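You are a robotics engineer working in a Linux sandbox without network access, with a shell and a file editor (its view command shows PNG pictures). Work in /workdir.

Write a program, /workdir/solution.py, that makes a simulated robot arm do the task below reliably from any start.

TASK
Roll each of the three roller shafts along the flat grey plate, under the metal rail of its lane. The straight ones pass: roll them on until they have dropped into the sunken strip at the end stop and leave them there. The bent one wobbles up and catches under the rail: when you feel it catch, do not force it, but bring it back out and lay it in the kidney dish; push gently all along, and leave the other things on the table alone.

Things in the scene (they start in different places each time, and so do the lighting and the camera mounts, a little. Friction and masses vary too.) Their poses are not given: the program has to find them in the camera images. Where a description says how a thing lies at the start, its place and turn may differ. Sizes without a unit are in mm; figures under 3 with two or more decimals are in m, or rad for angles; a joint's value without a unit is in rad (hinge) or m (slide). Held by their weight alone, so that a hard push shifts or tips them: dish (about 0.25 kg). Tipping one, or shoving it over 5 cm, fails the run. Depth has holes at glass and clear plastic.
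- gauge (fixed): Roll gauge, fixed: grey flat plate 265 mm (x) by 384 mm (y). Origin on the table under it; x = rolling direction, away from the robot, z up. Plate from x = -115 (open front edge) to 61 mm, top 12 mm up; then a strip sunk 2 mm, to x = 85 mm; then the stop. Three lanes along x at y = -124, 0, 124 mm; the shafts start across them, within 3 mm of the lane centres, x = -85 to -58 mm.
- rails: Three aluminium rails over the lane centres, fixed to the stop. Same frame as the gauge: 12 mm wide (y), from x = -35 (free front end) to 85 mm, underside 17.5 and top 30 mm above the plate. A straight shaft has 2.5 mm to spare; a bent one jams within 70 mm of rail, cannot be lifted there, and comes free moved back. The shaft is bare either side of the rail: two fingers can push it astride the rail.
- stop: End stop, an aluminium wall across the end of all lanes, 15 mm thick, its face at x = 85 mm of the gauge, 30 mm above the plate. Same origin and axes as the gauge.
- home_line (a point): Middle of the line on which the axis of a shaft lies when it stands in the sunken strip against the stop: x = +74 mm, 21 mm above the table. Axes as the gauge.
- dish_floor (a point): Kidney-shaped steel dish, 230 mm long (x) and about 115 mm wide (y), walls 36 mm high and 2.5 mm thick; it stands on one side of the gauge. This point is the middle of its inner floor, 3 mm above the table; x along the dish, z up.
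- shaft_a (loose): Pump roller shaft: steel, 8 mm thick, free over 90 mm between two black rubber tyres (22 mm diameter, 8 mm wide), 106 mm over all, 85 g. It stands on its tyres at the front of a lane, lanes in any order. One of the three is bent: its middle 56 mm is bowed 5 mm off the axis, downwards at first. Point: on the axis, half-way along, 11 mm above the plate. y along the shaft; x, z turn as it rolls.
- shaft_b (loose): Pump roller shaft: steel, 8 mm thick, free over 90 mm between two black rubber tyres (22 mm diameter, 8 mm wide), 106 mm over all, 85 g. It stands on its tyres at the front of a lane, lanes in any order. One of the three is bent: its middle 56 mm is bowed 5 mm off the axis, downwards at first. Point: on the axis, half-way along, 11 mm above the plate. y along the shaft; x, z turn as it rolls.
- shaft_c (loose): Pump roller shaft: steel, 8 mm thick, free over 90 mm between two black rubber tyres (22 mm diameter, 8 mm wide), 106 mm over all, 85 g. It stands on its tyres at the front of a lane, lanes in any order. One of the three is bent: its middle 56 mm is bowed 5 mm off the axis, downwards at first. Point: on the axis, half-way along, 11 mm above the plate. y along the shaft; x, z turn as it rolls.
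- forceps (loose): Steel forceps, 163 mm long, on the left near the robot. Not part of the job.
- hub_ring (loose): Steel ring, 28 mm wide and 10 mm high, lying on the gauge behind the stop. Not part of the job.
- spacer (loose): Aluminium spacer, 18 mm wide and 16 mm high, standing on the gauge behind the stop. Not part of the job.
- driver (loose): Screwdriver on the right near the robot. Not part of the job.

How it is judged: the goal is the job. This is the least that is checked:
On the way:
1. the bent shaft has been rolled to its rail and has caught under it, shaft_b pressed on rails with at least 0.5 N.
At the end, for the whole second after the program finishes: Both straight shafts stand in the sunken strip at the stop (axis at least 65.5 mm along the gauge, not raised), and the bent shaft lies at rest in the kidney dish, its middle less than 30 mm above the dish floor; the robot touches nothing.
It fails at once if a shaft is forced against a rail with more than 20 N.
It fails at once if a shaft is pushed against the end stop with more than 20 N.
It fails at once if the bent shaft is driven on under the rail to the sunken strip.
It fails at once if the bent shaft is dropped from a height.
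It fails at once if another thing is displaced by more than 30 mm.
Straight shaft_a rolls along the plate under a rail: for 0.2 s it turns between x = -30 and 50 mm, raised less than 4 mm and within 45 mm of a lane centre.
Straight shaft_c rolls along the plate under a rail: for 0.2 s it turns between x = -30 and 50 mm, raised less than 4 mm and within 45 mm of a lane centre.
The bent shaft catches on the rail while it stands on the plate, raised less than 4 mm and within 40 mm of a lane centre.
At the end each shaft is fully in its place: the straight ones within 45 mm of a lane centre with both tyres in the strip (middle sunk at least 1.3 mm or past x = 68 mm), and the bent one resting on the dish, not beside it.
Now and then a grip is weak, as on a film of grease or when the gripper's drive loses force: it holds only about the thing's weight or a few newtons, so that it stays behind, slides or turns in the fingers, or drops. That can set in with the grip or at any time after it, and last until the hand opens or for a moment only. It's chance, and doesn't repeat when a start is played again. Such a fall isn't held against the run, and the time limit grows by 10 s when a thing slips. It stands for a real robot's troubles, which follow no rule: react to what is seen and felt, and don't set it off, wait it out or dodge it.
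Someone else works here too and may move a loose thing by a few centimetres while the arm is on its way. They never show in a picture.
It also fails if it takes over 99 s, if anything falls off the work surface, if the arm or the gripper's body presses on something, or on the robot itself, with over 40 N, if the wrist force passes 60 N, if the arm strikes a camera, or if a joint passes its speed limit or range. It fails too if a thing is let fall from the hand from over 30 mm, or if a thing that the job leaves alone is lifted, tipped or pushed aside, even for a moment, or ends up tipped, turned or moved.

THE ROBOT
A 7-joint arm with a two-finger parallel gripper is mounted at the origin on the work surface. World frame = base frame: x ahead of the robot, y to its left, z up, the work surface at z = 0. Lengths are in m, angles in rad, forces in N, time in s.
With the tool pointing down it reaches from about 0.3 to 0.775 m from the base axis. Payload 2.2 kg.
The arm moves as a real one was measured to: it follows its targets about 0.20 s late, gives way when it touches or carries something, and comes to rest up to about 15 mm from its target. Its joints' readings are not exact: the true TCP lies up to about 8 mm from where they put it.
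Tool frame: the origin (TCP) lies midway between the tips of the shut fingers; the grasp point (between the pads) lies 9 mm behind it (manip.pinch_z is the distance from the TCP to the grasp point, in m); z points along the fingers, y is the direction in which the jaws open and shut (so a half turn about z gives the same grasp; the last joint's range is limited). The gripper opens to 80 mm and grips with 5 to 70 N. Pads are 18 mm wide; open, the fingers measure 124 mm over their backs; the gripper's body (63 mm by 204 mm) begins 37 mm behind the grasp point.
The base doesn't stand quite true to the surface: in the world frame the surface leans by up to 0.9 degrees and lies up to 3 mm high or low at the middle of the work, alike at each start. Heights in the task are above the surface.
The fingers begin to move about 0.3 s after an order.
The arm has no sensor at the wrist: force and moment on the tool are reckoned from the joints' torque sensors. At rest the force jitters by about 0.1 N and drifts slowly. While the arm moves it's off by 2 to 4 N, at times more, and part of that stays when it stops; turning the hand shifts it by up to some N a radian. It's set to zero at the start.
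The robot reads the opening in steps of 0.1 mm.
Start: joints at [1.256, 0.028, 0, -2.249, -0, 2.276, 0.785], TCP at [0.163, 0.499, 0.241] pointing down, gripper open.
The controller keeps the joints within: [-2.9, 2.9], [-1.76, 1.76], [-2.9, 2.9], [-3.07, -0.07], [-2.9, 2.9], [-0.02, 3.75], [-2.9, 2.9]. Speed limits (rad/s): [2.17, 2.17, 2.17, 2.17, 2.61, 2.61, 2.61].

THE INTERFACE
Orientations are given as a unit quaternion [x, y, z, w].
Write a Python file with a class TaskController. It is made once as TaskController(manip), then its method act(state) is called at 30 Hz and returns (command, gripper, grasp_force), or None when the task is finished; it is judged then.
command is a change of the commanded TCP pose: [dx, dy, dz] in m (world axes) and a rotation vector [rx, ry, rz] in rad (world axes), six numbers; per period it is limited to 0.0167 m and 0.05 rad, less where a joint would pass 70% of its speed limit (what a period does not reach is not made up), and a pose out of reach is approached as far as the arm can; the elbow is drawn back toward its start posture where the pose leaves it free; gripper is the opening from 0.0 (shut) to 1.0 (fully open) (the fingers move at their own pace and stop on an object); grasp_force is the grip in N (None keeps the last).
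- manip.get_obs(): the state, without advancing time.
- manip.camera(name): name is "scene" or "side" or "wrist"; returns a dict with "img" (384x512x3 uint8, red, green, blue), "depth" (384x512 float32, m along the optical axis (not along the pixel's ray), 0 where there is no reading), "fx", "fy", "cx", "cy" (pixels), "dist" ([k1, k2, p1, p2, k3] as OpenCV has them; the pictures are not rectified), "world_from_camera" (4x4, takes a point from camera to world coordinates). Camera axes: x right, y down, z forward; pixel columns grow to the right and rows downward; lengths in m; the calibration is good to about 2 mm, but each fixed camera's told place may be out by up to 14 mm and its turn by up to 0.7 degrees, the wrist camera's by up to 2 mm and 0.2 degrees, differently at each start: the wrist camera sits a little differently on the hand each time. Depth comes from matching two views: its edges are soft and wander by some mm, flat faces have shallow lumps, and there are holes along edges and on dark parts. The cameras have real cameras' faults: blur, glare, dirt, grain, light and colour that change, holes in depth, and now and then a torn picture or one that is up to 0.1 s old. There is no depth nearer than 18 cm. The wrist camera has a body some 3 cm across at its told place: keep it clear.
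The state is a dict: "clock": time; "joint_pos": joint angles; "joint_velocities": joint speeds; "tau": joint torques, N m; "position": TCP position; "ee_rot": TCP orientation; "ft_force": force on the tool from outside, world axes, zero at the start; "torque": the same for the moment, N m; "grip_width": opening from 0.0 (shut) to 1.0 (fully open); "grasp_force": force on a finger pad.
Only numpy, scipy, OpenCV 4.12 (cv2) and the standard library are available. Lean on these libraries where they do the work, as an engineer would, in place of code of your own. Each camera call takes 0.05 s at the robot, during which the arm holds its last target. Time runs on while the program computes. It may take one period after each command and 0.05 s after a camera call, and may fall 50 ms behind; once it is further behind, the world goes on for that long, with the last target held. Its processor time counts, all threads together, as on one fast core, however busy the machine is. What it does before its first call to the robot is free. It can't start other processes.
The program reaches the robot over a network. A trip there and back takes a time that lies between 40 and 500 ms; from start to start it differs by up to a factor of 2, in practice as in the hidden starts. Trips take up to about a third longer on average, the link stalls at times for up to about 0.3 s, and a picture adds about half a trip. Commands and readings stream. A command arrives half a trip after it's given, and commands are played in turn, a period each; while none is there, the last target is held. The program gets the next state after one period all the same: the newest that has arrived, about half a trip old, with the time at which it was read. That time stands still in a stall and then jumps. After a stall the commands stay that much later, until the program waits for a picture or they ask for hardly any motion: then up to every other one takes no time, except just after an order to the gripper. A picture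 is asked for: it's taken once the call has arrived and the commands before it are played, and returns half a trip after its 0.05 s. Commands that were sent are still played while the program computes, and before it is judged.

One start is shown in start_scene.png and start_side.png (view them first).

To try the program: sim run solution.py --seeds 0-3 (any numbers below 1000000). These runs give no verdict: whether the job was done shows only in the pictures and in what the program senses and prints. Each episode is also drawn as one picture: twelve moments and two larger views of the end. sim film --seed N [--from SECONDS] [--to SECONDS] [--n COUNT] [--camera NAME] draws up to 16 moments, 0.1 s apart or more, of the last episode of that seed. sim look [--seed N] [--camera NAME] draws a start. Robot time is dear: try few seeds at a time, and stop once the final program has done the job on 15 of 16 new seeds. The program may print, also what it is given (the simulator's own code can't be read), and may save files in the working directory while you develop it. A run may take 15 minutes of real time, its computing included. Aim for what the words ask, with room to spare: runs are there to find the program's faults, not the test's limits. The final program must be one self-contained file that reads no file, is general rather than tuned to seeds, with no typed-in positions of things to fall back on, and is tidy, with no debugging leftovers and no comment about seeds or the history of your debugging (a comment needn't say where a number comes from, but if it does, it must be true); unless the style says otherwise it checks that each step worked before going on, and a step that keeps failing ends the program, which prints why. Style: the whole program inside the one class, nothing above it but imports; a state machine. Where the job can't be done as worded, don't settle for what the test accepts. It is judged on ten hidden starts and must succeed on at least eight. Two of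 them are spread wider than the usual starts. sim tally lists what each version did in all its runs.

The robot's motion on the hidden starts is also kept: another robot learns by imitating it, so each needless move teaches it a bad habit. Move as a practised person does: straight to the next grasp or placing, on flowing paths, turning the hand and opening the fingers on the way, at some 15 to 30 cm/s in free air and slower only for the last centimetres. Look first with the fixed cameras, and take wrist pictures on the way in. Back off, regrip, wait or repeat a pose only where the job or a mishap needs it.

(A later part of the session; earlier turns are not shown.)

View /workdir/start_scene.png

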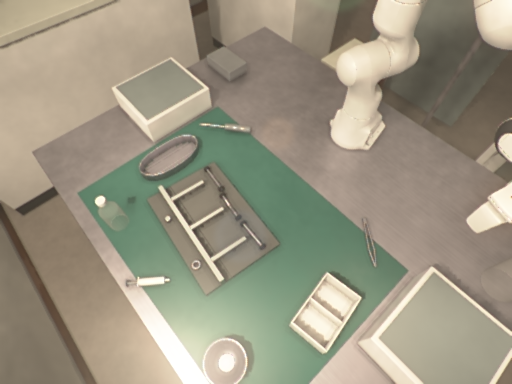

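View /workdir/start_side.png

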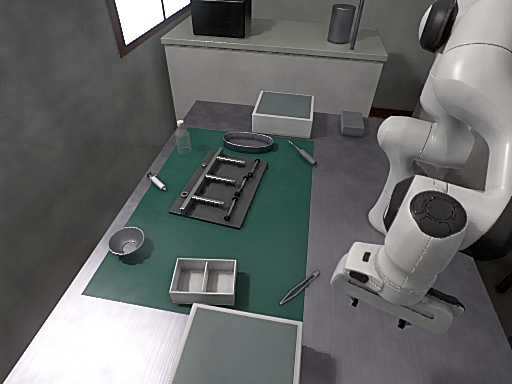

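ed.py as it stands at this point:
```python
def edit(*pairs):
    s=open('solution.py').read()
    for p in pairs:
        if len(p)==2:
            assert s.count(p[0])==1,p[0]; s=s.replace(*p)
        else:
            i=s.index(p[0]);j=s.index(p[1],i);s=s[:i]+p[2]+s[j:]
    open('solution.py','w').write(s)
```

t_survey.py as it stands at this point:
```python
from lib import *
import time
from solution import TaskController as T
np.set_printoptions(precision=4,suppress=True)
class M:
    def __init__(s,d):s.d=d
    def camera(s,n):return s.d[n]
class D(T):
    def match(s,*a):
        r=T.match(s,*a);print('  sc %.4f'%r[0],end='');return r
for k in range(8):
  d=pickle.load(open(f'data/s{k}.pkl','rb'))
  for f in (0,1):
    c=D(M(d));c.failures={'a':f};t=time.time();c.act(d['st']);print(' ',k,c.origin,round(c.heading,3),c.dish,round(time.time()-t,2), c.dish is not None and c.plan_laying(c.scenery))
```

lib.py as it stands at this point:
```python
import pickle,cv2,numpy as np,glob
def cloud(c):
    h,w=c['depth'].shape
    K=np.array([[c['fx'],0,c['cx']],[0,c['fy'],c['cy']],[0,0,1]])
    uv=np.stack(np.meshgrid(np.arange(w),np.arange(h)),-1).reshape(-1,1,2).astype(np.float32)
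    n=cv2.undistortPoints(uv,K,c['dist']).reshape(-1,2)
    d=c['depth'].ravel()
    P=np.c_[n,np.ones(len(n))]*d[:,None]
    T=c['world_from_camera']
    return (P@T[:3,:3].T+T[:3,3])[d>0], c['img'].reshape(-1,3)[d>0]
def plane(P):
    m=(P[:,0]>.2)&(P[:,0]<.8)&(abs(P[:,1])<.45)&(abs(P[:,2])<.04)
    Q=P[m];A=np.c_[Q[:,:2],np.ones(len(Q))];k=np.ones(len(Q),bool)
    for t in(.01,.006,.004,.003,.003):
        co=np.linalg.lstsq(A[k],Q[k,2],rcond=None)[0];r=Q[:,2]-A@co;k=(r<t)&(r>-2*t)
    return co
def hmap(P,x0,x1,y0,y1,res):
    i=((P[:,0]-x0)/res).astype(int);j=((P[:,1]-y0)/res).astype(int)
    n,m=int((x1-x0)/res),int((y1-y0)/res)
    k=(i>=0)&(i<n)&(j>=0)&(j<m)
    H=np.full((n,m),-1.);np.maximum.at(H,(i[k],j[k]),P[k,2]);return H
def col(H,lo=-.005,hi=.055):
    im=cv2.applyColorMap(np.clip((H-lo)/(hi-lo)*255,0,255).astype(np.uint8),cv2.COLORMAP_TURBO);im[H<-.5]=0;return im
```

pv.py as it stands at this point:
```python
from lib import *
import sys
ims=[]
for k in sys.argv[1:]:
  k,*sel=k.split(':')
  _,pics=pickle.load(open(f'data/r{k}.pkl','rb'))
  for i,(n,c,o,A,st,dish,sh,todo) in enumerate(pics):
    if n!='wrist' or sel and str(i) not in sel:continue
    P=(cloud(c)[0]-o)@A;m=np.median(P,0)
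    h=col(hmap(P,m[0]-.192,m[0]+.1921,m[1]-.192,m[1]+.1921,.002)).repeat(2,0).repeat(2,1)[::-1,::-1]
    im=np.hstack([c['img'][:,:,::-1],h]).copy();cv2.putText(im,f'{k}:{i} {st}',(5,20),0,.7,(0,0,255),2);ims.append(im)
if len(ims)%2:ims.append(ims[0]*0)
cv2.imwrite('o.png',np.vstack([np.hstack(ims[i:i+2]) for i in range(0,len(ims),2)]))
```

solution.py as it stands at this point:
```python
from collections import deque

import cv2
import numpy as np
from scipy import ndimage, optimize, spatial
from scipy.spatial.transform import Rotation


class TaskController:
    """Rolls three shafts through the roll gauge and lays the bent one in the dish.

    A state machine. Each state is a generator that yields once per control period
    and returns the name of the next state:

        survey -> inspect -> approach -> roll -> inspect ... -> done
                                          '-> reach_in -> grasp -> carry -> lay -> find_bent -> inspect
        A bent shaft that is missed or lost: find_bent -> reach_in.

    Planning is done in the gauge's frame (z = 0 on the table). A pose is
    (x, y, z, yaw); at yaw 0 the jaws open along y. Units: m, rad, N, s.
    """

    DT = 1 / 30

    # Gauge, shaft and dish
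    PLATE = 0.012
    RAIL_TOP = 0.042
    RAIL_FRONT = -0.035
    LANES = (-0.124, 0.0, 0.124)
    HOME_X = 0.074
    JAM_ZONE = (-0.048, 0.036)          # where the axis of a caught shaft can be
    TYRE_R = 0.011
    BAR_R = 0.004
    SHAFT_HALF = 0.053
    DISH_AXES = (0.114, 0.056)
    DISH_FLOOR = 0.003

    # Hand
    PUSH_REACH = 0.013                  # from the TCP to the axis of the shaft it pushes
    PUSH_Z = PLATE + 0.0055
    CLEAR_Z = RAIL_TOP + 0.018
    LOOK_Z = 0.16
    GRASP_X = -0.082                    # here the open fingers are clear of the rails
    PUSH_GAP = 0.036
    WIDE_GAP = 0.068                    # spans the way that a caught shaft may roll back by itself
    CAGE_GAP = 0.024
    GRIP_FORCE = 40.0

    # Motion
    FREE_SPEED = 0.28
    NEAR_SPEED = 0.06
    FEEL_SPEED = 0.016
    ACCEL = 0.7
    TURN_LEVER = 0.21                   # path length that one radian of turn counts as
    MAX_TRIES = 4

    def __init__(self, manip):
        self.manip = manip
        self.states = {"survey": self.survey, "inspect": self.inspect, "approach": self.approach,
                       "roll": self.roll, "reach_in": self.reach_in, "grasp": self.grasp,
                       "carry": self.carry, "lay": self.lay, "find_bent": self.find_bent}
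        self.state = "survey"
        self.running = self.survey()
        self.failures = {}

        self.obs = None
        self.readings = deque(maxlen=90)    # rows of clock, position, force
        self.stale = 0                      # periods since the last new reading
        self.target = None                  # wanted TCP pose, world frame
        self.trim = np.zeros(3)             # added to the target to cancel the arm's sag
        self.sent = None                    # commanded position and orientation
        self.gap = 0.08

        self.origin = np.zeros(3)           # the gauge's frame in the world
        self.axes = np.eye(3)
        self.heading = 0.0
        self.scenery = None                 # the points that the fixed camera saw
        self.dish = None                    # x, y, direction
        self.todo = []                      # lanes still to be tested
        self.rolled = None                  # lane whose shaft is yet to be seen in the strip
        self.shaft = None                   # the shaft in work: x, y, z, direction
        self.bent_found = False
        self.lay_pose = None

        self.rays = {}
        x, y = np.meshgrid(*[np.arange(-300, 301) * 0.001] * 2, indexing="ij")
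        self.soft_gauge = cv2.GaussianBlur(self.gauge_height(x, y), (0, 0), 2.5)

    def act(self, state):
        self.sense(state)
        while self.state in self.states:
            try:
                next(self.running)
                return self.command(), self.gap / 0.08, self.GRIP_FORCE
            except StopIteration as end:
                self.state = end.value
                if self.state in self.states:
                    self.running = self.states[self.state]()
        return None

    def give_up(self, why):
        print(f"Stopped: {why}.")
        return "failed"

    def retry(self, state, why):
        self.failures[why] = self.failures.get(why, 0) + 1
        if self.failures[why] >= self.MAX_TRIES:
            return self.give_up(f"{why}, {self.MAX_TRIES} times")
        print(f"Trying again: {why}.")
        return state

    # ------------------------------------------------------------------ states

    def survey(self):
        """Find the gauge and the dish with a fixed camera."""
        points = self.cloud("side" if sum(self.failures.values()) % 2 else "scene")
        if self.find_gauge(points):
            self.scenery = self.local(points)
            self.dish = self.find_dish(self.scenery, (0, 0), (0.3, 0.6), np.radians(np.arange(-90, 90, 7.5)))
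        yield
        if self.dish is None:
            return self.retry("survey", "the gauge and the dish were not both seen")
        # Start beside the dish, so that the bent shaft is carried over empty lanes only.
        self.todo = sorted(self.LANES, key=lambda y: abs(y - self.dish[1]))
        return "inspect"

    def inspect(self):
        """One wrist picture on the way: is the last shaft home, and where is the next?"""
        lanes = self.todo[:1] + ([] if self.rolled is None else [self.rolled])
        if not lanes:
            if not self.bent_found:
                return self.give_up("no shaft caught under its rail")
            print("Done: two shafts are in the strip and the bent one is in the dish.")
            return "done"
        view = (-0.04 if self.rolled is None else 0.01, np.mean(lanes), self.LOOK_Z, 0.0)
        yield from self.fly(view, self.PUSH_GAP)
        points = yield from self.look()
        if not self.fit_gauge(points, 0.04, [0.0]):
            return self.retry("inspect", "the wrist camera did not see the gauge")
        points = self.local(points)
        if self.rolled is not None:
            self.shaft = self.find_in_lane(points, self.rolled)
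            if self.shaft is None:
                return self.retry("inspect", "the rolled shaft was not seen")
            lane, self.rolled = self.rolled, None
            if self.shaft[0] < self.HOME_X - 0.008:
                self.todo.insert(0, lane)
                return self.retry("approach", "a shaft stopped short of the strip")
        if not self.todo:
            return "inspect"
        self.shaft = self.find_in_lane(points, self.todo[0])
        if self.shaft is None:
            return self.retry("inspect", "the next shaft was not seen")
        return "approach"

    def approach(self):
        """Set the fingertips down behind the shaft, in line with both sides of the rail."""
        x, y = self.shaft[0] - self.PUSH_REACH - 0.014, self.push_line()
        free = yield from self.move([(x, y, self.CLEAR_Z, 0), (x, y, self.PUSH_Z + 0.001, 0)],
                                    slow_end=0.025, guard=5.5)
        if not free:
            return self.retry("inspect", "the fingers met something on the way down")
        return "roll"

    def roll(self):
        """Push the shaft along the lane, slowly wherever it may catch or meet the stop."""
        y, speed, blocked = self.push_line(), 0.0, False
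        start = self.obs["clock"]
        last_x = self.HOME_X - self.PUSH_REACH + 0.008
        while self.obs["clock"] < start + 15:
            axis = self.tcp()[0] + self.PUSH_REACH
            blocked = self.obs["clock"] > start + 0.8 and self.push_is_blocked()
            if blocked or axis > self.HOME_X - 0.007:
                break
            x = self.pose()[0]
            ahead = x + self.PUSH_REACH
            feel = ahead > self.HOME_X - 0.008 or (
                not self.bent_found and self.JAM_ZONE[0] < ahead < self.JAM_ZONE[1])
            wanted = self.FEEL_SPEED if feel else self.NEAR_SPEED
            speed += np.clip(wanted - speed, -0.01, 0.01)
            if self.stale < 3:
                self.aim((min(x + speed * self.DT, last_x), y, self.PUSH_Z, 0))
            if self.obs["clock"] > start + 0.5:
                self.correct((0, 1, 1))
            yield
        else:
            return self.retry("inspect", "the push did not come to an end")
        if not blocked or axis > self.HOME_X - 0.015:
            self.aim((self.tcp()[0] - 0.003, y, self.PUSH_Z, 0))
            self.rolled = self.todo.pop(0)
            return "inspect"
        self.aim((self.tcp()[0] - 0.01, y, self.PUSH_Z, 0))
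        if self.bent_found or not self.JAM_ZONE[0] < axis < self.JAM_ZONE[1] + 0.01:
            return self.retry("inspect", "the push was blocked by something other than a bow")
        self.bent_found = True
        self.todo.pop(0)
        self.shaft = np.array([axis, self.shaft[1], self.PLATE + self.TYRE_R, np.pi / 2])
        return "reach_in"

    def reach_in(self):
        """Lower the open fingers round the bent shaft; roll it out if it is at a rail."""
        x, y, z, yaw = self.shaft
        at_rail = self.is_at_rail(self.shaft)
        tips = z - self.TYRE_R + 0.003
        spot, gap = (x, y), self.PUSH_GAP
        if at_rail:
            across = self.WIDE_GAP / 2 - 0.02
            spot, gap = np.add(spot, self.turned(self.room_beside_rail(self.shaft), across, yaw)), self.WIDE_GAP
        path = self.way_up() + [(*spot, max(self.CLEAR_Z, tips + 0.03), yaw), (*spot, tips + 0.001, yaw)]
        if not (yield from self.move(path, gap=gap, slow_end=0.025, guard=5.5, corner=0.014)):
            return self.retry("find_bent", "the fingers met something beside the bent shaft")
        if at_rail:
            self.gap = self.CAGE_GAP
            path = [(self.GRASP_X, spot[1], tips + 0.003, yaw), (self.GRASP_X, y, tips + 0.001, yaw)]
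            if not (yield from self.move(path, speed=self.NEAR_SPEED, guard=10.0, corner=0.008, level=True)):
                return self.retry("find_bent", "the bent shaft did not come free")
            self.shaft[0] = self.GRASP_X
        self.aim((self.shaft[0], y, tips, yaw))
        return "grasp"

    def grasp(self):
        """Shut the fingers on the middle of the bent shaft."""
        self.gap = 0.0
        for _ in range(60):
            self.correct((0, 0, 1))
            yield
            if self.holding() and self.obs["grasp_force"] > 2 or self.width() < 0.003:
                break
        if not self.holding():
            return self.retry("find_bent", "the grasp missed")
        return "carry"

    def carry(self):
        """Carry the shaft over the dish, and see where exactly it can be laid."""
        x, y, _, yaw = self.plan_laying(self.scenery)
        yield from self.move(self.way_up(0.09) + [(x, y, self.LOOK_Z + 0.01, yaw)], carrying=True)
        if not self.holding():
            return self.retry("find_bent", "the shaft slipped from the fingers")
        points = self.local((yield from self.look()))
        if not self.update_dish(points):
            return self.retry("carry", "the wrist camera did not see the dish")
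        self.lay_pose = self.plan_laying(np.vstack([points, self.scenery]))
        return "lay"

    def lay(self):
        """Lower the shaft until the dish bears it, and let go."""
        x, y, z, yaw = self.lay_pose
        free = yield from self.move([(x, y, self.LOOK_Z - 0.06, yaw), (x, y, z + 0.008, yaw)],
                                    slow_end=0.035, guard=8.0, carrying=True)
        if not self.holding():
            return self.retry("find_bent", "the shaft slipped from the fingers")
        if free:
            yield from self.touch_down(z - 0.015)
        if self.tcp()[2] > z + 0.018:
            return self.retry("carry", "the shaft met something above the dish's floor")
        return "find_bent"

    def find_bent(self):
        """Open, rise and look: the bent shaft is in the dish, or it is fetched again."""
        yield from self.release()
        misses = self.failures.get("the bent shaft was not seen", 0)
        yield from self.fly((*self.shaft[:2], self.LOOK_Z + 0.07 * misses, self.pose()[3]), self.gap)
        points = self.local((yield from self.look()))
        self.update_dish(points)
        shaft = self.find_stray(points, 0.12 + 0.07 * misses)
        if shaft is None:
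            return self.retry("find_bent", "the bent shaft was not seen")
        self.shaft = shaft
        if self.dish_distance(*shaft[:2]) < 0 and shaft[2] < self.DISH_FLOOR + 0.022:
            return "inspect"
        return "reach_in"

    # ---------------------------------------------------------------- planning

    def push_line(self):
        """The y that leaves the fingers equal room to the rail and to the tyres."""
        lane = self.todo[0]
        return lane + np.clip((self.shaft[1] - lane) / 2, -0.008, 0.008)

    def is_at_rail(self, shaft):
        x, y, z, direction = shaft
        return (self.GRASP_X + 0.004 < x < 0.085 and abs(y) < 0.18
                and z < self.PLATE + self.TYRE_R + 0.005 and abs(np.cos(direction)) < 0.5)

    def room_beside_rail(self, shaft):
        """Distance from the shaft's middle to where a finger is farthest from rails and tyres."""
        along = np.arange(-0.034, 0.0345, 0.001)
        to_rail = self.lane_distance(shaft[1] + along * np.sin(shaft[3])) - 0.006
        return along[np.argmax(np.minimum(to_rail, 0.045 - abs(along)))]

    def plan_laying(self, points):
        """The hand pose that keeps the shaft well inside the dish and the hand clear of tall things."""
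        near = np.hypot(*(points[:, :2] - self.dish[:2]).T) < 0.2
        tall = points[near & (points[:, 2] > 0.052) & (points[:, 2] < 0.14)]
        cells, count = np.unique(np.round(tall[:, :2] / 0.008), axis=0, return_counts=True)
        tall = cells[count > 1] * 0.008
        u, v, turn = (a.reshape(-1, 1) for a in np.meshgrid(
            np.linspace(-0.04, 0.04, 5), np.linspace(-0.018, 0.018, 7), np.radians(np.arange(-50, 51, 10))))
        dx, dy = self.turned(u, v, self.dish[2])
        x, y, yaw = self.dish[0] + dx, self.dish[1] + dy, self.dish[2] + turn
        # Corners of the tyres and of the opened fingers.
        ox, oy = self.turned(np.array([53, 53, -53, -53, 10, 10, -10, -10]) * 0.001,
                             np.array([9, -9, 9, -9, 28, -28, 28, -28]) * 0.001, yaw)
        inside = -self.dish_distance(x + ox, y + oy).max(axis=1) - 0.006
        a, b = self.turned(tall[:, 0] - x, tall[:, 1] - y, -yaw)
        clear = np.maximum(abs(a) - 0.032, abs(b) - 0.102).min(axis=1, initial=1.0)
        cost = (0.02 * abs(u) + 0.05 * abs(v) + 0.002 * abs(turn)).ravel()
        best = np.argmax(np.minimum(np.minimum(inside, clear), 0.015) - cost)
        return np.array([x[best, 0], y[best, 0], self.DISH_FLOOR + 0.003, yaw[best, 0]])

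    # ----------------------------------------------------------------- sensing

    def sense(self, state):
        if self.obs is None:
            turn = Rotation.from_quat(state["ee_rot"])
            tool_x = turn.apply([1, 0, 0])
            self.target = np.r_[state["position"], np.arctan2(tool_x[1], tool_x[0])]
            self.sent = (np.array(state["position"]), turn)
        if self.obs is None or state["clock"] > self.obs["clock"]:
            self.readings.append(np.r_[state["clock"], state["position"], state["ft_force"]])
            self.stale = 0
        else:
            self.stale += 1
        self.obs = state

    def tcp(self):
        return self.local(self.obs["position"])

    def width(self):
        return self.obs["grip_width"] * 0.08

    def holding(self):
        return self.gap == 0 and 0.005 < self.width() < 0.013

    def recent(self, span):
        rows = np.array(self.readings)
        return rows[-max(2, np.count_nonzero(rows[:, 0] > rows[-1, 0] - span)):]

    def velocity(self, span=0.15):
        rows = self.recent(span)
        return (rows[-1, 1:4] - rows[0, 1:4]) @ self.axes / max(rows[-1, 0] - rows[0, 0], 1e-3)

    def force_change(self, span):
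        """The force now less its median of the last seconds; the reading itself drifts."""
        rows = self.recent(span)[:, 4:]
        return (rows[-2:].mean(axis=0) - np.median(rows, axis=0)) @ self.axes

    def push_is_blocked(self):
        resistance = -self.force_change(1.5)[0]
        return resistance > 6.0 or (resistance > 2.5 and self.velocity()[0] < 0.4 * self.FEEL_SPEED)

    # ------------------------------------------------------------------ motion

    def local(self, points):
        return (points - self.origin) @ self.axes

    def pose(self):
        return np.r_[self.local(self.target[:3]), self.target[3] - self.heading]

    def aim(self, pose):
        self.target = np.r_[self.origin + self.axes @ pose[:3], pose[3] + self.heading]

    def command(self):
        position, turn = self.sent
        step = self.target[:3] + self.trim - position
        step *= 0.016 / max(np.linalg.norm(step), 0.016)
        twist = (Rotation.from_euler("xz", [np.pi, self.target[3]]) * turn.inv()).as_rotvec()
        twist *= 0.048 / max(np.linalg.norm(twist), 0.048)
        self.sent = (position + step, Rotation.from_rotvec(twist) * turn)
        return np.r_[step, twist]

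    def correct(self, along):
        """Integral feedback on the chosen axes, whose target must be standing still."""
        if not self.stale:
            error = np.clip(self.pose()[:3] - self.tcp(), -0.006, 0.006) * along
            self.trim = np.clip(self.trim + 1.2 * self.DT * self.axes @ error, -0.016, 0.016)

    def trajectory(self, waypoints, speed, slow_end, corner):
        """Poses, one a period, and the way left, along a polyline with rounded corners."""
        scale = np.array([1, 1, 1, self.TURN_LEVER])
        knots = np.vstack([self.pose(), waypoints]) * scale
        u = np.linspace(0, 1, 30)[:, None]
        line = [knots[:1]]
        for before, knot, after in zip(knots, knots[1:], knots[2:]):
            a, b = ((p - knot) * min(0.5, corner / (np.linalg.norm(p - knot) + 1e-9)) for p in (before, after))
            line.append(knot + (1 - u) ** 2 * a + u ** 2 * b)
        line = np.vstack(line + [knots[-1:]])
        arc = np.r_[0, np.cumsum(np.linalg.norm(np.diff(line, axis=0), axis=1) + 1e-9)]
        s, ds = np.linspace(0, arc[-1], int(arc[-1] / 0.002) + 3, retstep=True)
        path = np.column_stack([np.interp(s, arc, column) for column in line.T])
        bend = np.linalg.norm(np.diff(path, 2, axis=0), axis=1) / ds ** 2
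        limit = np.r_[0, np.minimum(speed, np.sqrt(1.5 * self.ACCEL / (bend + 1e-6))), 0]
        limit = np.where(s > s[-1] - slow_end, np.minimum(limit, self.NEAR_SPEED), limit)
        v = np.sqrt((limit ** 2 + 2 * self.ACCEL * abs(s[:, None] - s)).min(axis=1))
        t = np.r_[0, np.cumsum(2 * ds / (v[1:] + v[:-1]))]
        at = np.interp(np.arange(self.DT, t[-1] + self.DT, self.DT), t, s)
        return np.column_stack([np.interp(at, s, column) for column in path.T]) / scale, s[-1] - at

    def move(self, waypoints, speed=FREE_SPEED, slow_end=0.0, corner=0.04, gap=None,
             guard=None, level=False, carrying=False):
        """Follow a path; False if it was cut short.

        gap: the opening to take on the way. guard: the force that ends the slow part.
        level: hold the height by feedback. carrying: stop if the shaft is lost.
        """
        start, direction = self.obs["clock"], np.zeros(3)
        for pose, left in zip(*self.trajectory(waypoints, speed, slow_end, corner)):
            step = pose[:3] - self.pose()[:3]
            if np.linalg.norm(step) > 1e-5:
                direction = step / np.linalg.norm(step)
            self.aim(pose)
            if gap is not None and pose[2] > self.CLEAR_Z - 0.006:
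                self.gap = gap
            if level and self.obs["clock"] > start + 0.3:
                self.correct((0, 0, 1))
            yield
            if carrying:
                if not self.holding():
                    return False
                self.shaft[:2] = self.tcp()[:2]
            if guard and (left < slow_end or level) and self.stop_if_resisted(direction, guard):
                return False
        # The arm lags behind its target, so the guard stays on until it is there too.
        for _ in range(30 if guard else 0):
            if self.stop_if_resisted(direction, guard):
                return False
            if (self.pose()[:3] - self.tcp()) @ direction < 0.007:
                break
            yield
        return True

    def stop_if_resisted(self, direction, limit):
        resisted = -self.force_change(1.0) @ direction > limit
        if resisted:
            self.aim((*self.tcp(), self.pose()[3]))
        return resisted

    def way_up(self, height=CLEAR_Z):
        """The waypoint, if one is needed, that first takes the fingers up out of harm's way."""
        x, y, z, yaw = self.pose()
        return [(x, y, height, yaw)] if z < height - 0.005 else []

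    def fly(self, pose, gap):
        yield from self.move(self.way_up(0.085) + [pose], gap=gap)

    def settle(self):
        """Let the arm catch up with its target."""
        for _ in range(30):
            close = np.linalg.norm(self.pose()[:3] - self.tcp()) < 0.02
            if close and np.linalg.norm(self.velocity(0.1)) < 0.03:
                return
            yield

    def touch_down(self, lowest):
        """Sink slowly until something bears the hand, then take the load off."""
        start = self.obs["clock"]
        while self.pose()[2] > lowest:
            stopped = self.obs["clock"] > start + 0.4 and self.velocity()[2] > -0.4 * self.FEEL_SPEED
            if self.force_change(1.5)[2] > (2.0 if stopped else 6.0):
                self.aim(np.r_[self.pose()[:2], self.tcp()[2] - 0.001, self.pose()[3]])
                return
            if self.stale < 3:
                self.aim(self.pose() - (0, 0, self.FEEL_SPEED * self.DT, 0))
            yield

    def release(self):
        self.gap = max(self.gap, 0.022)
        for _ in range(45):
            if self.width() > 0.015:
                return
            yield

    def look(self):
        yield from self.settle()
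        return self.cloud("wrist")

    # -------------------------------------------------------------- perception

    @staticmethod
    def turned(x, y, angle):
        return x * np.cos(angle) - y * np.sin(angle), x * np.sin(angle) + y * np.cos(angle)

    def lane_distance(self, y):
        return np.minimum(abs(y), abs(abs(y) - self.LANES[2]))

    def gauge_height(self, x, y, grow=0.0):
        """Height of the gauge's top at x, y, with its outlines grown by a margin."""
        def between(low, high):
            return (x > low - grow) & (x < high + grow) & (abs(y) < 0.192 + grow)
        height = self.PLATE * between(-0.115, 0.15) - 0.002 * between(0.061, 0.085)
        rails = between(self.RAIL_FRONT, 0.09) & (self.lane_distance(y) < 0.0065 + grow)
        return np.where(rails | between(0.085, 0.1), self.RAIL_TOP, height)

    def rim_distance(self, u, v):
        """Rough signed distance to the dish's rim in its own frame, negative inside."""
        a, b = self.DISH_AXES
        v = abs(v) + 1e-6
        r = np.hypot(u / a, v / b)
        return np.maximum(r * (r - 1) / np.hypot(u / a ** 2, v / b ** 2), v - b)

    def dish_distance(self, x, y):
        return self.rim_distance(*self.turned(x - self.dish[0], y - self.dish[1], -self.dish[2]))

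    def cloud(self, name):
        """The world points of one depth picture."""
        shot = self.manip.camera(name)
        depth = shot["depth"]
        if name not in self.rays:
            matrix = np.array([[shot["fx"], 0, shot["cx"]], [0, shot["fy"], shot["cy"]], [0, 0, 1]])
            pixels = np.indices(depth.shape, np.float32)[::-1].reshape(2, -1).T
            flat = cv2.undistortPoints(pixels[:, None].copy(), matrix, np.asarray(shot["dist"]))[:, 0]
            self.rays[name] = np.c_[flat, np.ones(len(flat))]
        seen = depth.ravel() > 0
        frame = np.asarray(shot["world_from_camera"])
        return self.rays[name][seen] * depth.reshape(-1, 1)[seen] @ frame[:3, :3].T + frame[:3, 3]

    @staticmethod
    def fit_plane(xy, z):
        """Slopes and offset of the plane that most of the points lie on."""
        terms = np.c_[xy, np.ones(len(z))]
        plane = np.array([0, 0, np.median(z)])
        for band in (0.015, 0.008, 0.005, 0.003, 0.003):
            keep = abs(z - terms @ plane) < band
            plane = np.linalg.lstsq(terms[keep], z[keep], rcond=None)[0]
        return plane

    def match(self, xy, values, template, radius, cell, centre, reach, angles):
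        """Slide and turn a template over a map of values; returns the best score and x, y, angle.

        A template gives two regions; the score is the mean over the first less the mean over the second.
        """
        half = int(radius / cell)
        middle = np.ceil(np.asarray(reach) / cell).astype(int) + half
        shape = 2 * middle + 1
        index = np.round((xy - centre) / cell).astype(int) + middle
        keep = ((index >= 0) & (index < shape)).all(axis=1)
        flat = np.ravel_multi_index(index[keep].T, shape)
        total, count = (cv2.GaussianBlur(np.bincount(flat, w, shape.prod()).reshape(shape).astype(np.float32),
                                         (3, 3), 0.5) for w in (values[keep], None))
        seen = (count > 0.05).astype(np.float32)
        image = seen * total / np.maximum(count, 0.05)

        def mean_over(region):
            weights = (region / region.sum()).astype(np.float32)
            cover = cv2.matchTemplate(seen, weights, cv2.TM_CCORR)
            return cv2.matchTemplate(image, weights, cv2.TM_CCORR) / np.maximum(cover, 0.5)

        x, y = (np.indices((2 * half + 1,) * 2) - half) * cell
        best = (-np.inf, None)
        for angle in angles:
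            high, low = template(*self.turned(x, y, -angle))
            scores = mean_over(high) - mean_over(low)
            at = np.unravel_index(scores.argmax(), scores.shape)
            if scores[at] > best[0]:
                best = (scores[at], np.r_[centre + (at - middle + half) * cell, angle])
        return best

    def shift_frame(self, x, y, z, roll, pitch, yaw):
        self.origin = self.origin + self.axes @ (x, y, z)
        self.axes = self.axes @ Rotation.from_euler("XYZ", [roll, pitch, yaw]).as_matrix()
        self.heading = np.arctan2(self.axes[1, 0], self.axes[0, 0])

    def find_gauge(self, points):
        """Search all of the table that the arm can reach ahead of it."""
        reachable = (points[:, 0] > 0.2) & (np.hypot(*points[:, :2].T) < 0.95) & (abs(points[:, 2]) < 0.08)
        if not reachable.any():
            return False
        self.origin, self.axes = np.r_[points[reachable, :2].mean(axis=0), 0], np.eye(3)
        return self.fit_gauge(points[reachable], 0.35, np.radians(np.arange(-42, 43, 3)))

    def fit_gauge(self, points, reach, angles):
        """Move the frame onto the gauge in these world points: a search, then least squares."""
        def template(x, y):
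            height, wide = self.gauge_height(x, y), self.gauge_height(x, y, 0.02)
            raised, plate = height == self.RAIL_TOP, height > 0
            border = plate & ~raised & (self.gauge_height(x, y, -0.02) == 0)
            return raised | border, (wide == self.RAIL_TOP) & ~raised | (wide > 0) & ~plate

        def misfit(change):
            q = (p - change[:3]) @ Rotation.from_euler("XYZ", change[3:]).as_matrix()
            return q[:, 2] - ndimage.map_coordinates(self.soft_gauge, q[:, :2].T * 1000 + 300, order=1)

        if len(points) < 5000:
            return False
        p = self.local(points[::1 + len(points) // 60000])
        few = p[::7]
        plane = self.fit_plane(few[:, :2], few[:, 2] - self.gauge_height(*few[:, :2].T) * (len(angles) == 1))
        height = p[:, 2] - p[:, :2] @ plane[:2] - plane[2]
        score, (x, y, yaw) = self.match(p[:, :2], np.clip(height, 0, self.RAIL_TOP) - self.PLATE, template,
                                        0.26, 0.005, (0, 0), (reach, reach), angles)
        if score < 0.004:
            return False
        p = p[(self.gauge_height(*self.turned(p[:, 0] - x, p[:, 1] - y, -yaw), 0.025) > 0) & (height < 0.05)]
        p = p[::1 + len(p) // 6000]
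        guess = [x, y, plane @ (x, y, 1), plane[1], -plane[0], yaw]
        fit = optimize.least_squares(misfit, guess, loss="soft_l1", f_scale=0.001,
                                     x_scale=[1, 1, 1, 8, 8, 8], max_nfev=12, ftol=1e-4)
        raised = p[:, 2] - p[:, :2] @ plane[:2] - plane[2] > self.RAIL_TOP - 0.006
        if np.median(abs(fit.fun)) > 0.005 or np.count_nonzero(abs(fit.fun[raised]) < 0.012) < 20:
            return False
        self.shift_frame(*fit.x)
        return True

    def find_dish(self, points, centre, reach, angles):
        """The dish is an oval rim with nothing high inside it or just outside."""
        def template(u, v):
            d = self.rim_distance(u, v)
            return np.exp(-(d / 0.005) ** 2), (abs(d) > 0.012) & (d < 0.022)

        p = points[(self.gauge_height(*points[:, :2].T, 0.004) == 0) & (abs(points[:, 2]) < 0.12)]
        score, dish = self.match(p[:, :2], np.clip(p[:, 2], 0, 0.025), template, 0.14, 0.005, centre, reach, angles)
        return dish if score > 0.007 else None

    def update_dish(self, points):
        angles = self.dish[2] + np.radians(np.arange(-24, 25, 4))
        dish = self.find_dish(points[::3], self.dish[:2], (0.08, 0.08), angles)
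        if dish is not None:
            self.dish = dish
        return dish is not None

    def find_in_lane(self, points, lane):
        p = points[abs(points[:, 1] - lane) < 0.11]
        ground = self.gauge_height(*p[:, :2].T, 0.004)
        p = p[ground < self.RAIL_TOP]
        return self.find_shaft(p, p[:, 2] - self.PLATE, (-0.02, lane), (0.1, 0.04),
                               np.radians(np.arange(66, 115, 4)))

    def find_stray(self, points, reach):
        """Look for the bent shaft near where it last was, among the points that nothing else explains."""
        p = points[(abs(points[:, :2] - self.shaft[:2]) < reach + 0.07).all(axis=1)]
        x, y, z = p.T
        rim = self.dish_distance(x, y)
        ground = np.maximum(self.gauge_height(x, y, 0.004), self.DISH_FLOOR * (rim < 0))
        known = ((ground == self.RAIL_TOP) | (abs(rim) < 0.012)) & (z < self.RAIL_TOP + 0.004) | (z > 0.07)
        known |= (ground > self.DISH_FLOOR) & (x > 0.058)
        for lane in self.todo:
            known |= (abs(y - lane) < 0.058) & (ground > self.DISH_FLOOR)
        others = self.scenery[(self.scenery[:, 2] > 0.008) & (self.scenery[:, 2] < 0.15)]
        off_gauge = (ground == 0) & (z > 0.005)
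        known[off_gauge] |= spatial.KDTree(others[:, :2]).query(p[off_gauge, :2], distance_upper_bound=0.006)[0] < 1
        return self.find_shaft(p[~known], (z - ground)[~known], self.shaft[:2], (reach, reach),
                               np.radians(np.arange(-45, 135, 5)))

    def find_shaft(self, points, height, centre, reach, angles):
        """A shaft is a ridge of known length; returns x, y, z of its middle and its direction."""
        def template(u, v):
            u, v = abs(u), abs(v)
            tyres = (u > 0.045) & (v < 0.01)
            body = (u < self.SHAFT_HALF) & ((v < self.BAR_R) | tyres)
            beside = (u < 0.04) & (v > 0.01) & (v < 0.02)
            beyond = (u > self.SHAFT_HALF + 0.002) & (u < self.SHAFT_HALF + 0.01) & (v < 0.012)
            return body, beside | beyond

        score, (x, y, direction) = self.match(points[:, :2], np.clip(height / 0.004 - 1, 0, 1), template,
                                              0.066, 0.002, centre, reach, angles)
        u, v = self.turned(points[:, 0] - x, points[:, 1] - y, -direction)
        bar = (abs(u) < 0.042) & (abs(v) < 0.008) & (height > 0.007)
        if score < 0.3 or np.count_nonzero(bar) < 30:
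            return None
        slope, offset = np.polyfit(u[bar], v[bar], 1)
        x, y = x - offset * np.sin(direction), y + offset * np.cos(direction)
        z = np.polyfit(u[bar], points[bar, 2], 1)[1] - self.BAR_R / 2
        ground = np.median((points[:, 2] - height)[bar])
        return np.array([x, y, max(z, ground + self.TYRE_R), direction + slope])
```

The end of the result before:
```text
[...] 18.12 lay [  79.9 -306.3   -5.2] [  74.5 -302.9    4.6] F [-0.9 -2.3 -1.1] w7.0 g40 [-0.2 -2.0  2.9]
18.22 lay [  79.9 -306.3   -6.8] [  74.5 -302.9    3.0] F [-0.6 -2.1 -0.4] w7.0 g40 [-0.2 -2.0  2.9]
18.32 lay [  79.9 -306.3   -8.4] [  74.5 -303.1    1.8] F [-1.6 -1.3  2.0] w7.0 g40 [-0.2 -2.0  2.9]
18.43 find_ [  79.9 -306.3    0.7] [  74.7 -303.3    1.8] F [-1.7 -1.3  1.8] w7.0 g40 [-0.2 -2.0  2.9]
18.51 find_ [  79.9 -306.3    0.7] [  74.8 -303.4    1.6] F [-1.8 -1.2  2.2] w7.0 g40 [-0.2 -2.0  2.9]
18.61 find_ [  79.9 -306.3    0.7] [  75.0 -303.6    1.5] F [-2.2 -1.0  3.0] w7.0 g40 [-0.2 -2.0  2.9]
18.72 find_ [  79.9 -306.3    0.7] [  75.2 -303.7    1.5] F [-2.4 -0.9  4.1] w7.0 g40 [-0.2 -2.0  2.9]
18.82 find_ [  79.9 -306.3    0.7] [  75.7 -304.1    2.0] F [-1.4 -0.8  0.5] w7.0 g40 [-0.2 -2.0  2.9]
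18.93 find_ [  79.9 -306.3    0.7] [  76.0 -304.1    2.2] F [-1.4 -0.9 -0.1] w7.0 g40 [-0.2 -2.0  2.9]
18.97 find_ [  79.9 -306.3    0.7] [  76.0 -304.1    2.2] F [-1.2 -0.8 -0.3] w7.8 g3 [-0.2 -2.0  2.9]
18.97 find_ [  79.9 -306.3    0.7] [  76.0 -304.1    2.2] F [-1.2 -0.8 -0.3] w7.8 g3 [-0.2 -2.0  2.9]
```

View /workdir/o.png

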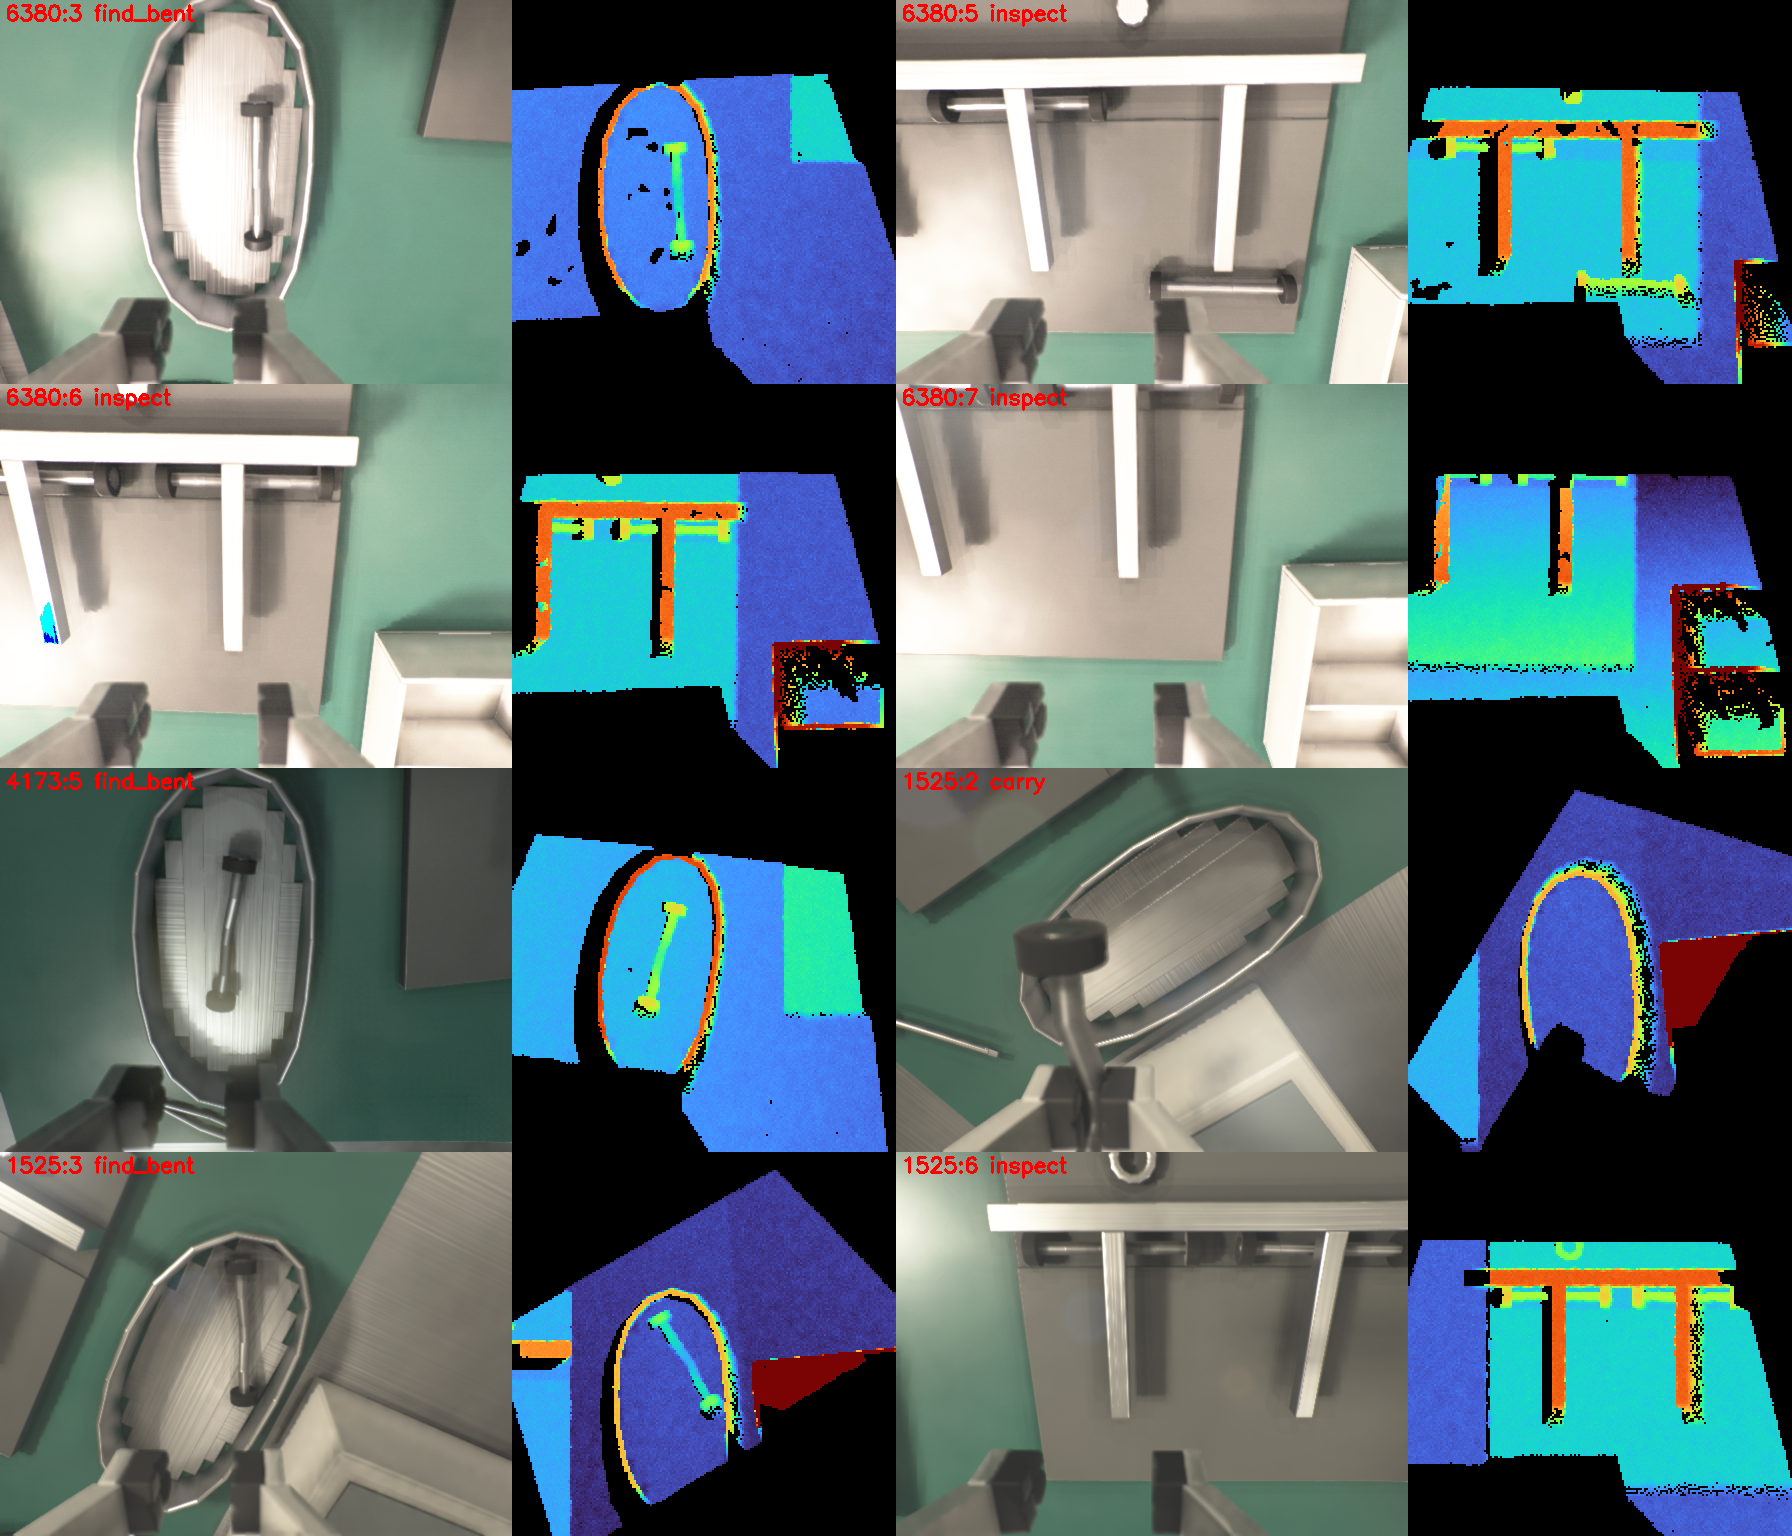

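```bash
cd /workdir; python3 - <<'E'
from ed import edit
edit(("GRASP_X = -0.082 ","GRASP_X = -0.086 "),
('''            self.aim((self.tcp()[0] - 0.003, y, self.PUSH_Z, 0))
            self.rolled''','''            self.rolled'''),
('''        self.aim((self.tcp()[0] - 0.01, y, self.PUSH_Z, 0))
''',''),
('''        if not blocked or axis >''','''        self.ease_off = self.tcp()[0] - (0.012 if blocked else 0.005)
        if not blocked or axis >'''),
("        self.gap = 0.08\n","        self.ease_off = None                # x to draw back to as the hand rises after a push\n        self.gap = 0.08\n        self.grip = self.FIRM_GRIP\n"),
("    GRIP_FORCE = 40.0\n","    FIRM_GRIP = 40.0\n    LIGHT_GRIP = 10.0\n"),
("self.GRIP_FORCE","self.grip"),
("    def way_up","    def fly",'''    def way_up(self, height=CLEAR_Z):
        """The waypoints, if any are needed, that first take the fingers up out of harm's way."""
        x, y, z, yaw = self.pose()
        path = []
        if self.ease_off is not None:
            x, self.ease_off = self.ease_off, None
            path.append((x, y, z + 0.005, yaw))
        if z < height - 0.005:
            path.append((x, y, height, yaw))
        return path

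'''),
("            path = [(self.GRASP_X, spot[1], tips + 0.003, yaw), (self.GRASP_X, y, tips + 0.001, yaw)]",
 "            # The hand sags as it draws back, so the path rises a little.\n            path = [(spot[0] - 0.003, spot[1], tips + 0.005, yaw), (self.GRASP_X, spot[1], tips + 0.005, yaw),\n                    (self.GRASP_X, y, tips + 0.002, yaw)]"),
("(*spot, tips + 0.001, yaw)]","(*spot, tips + 0.002, yaw)]"),
("        self.gap = 0.0\n","        if not self.holding():",'''        self.gap, self.grip = 0.0, self.FIRM_GRIP
        for _ in range(60):
            before = self.width()
            self.correct((0, 0, 1))
            yield
            if not self.stale and before < 0.013 and before - self.width() < 0.0003:
                break
'''),
("self.GRASP_X + 0.004 < x","self.GRASP_X < x"),
("        if not self.fit_gauge(points, 0.04, [0.0]):","        if not self.fit_gauge(points, 0.04 if len(self.todo) == len(self.LANES) else 0.01, [0.0]):"),
('''        points = self.local((yield from self.look()))
        if not''','''        points = self.levelled((yield from self.look()))
        if not'''),
("self.local((yield from self.look()))","self.levelled((yield from self.look()))"),
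("(x, y, z + 0.008, yaw)]","(x, y, z + 0.003, yaw)]"),
('''            return self.retry("carry", "the shaft met''','''            self.grip = self.LIGHT_GRIP     # lets a shaft that hangs askew level itself on the floor
            return self.retry("carry", "the shaft met'''),
('''            return "inspect"
        return "reach_in"
''','''            return "inspect"
        return self.retry("reach_in", "the bent shaft is not in the dish")
'''),
("MAX_TRIES = 4","MAX_TRIES = 5"),
("self.tcp()[2] - 0.001, self","self.tcp()[2], self"),
("    def settle","    def touch_down",""),
('''        yield from self.settle()
''','''        """Take a wrist picture just as the arm comes to rest."""
        for _ in range(30):
            close = np.linalg.norm(self.pose()[:3] - self.tcp()) < 0.025
            if close and np.linalg.norm(self.velocity(0.1)) < 0.08:
                break
            yield
'''),
("            high, low = template(*self.turned(x, y, -angle))\n            scores = mean_over(high) - mean_over(low)\n",
 "            scores = sum(mean_over(high) - mean_over(low) for high, low in template(*self.turned(x, y, -angle)))\n"),
("A template gives two regions; the score is the mean over the first less the mean over the second.","A template gives pairs of regions; each pair scores the mean over the first less that over the second."),
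("raised | border, (wide == self.RAIL_TOP) & ~raised | (wide > 0) & ~plate","[(raised, (wide == self.RAIL_TOP) & ~raised), (border, (wide > 0) & ~plate)]"),
("np.exp(-(d / 0.005) ** 2), (abs(d) > 0.012) & (d < 0.022)","[(np.exp(-(d / 0.005) ** 2), (abs(d) > 0.012) & (d < 0.022))]"),
("return body, beside | beyond","return [(body, beside | beyond)]"),
("        score, (x, y, yaw) = self.match(p[:, :2], np.clip(height, 0, self.RAIL_TOP) - self.PLATE, template,\n","        p, height = p[height < 0.05], height[height < 0.05]\n        score, (x, y, yaw) = self.match(p[:, :2], np.clip(height, 0, self.RAIL_TOP) - self.PLATE, template,\n"),
("p[(self.gauge_height(*self.turned(p[:, 0] - x, p[:, 1] - y, -yaw), 0.025) > 0) & (height < 0.05)]","p[self.gauge_height(*self.turned(p[:, 0] - x, p[:, 1] - y, -yaw), 0.02) > 0]"),
("score < 0.004","score < 0.006"),
('loss="soft_l1", f_scale=0.001,','loss="soft_l1", f_scale=0.002,'),("max_nfev=12, ftol=1e-4","max_nfev=20, ftol=1e-4"),
("    def find_gauge",'''    def levelled(self, points):
        """Level the frame on the table in these world points, and return them in it."""
        x, y, z = self.local(points[::20]).T
        if len(z) > 500:
            ground = self.gauge_height(x, y) + self.DISH_FLOOR * (self.dish_distance(x, y) < 0)
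            low = abs(z - ground) < 0.015
            plane = self.fit_plane(np.c_[x, y][low], (z - ground)[low])
            self.shift_frame(0, 0, plane[2], plane[1], -plane[0], 0)
        return self.local(points)

    def find_gauge'''),
("        seen = depth.ravel() > 0\n",'''        seen = depth.ravel() > 0
        if name == "wrist":                 # drop the points that are smeared across steps in depth
            seen &= cv2.morphologyEx(depth, cv2.MORPH_GRADIENT, np.ones((3, 3))).ravel() < 0.009
'''),
)
E
python3 t_survey.py | cut -c1-110
cat > t_pics.py <<'E'
from lib import *
import sys,time
from solution import TaskController as T
np.set_printoptions(precision=1,suppress=True,linewidth=200)
class M:
    def camera(s,n):return s.c
class D(T):
    def match(s,*a):
        r=T.match(s,*a);print(' (%.3f)'%r[0],end='');return r
f=lambda r:None if r is None else r*[1e3,1e3,1e3,57.3]
for k in sys.argv[1:]:
  _,pics=pickle.load(open(f'data/r{k}.pkl','rb'));m=M();c=D(m)
  for i,(n,m.c,o,A,st,dish,sh,todo) in enumerate(pics):
    P=c.cloud(n);print(k,i,st,end='');t=time.time()
    if st=='survey':
        c.find_gauge(P);c.scenery=c.local(P);S=c.scenery
        print(' boxes',[np.percentile(S[(sg*S[:,1]>.2)&(sg*S[:,1]<.7)&(abs(S[:,0]+.15)<.1)&(S[:,2]<.2),2],95).round(3) for sg in(-1,1)]);continue
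    c.origin,c.axes,c.dish,c.shaft,c.todo=o,A,dish,sh,todo
    if st=='inspect':
        print('',c.fit_gauge(P,.04,[0.]),c.origin*1e3,'%.1f'%np.degrees(c.heading),c.axes[:2,2]*57.3,end='');L=c.local(P)
        for l in c.LANES:print('',f(c.find_in_lane(L,l)),end='')
    else:
        L=c.levelled(P);print('',c.update_dish(L),c.dish*[1e3,1e3,57.3],c.axes[:2,2]*57.3,end='')
        print('',f(c.find_stray(L,.12) if st=='find_bent' else c.plan_laying(np.vstack([L,c.scenery]))),end='')
    print(' t%.2f'%(time.time()-t))
E
python3 t_pics.py 6380 4173 1525
```

```text
  sc 0.0249  sc 0.0120  0 [ 0.6113 -0.0959  0.0043] -0.125 [-0.16  0.33  0.  ] 0.21 [-0.16   0.33   0.006  0. 
  sc 0.0184  sc 0.0154  0 [ 0.6194 -0.0995 -0.0139] -0.133 [-0.155  0.325  0.   ] 0.21 [-0.155  0.325  0.006  
  sc 0.0266  sc 0.0125  1 [ 0.5845 -0.0495 -0.0061] 0.123 [-0.08    0.32   -0.1309] 0.2 [-0.08    0.32    0.00
  sc 0.0194  sc 0.0138  1 [ 0.575  -0.0618 -0.0002] 0.112 [-0.075   0.32   -0.1309] 0.22 [-0.075   0.32    0.0
  sc 0.0246  sc 0.0140  2 [ 0.535  -0.0794 -0.0077] -0.11 [ 0.015  -0.295   0.1309] 0.28 [ 0.015  -0.295   0.0
  sc 0.0188  sc 0.0099  2 [ 0.5609 -0.0911 -0.0048] -0.085 [ 0.01   -0.29    0.1309] 0.2 [ 0.0504 -0.2907  0.0
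  sc 0.0259  sc 0.0116  3 [ 0.6179 -0.0064 -0.0047] 0.033 [-0.17    0.335  -0.1309] 0.21 [-0.17    0.335   0.0
  sc 0.0192  sc 0.0149  3 [ 0.619  -0.0152  0.0071] 0.011 [-0.17    0.335  -0.1309] 0.23 [-0.17    0.335   0.0
  sc 0.0258  sc 0.0118  4 [0.5443 0.0728 0.0107] -0.091 [-0.125   0.31    0.1309] 0.22 [-0.1028  0.2948  0.006
  sc 0.0218  sc 0.0144  4 [ 0.5528  0.0641 -0.0132] -0.106 [-0.12    0.305   0.1309] 0.21 [-0.0986  0.2957  0.
  sc 0.0268  sc 0.0137  5 [0.6343 0.0614 0.0025] -0.049 [-0.155 -0.385  0.   ] 0.21 [-0.155 -0.385  0.006  0. 
  sc 0.0192  sc 0.0093  5 [ 0.6348  0.059  -0.0039] -0.054 [-0.285   0.595   0.1309] 0.2 [-0.2675  0.6155  0.0
  sc 0.0262  sc 0.0109  6 [0.6029 0.0792 0.0019] -0.079 [-0.06   0.305  0.   ] 0.2 [-0.06    0.305   0.006  -0
  sc 0.0203  sc 0.0140  6 [0.6192 0.0754 0.0012] -0.063 [-0.05   0.305  0.   ] 0.22 [-0.03   0.305  0.006  0. 
  sc 0.0255  sc 0.0140  7 [ 0.5328 -0.0241  0.0049] -0.023 [ 0.04 -0.31  0.  ] 0.27 [ 0.04  -0.31   0.006  0. 
  sc 0.0187  sc 0.0122  7 [ 0.5221 -0.0168  0.0092] -0.057 [ 0.05   -0.31    0.1309] 0.23 [ 0.05   -0.31    0.
6380 0 survey (0.025) boxes [np.float64(0.106), np.float64(0.12)]
6380 1 inspect (0.020) True [631.1 -90.7   5.2] -6.2 [-0.2  0.6] (0.337) [-54.9 -90.2  23.  100.2] (0.904) [-67.9   0.3  23.5  91.4] (0.919) [-61.1 126.   23.   87.9] t0.21
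6380 2 carry (0.010) True [-140.  330.    4.] [-0.5  0.1] [-140.  330.    6.    4.] t0.04
6380 3 find_bent (0.010) True [-135.  335.   -4.] [-0.5  0.1] (0.928) [-144.7  310.6   14.     3.9] t0.11
6380 4 inspect (0.026) True [628.4 -93.    4.8] -6.0 [-0.2  0.9] (0.950) [ -59.9 -130.    23.5   87.4] (0.896) [-67.8   2.   23.4  90.8] (0.199) None t0.33
6380 5 inspect (0.028) True [627.4 -95.3   3.8] -6.2 [-0.4  1. ] (0.681) [ -60.1 -128.    23.2   89.1] (0.939) [74.6  6.  23.  90. ] (0.370) [73.  84.  49.2 91.4] t0.35
6380 6 inspect (0.024) True [626.2 -96.    3.1] -6.1 [-0.5  1.2] (0.932) [  74.3 -130.    23.    89.8] (0.763) [74.1  4.  23.  90.5] (0.000) None t0.33
6380 7 inspect (0.021) True [625.3 -94.5   3.6] -6.2 [-0.2  1.1] (0.950) [  72.9 -130.    23.    89.9] (0.585) [ 71.3 -32.   23.7  84.7] (0.000) None t0.34
4173 0 survey (0.027) boxes [np.float64(0.102), np.float64(0.123)]
4173 1 inspect (0.020) True [585.1 -47.5   5.2] 7.9 [-0.3  0.6] (0.448) [-88.1 -91.1  23.   60.3] (0.879) [-66.6  -4.   23.4  89.9] (0.904) [-73.3 124.   23.4  90. ] t0.32
4173 2 inspect (0.025) True [586.6 -50.9   4.6] 8.1 [-0.5  0.7] (0.692) [ -74.7 -120.    23.    90.1] (0.589) [-68.4  -2.   23.2  89.3] (0.947) [ 74.3 124.   23.   89.9] t0.26
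4173 3 inspect (0.028) True [583.2 -52.5   3.5] 7.8 [-0.5  1. ] (0.655) [ -74.6 -121.6   23.    91.2] (0.946) [74.  -2.  23.  90.1] (0.447) [ 68.3  92.   50.7 103.6] t0.21
4173 4 carry (0.012) True [-60.  325.   -7.5] [-0.5  0.1] [-60.  325.    6.   -7.5] t0.04
4173 5 find_bent (0.010) True [-55.  325.   -7.5] [-0.4  0.1] (0.942) [-50.4 323.4  14.  -15.6] t0.11
1525 0 survey (0.025) boxes [np.float64(0.103), np.float64(0.124)]
1525 1 inspect (0.016) True [541.3 -92.6   3.2] -4.4 [0.1 1.3] (0.922) [ -71.3 -122.    23.    88. ] (0.863) [-74.2   4.   23.2  87.2] (0.187) None t0.19
1525 2 carry (0.011) True [  35.  -300.     3.5] [-0.2  1.5] [  75.3 -303.5    6.    33.5] t0.05
1525 3 find_bent (0.010) True [  35.  -300.    -0.5] [-0.2  1.5] (0.884) [  79.8 -314.8   14.    31. ] t0.11
1525 4 inspect (0.025) True [546.  -91.9   4.8] -5.0 [-0.2  1. ] (0.164) None (0.931) [-75.3   2.   23.4  88.1] (0.855) [-66.8 126.2  23.3  90.7] t0.20
1525 5 inspect (0.025) True [548.3 -91.9   4.6] -5.0 [-0.6  0.9] (0.303) [ 88.3 -82.2  48.2 115.4] (0.910) [73.7 -4.  23.  89.3] (0.700) [-67.7 126.   23.3  90.3] t0.20
1525 6 inspect (0.028) True [549.6 -90.7   4.8] -4.9 [-0.7  0.8] (0.270) None (0.914) [74.  -4.  23.  89.3] (0.924) [ 74.5 126.   23.   90.1] t0.21
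```

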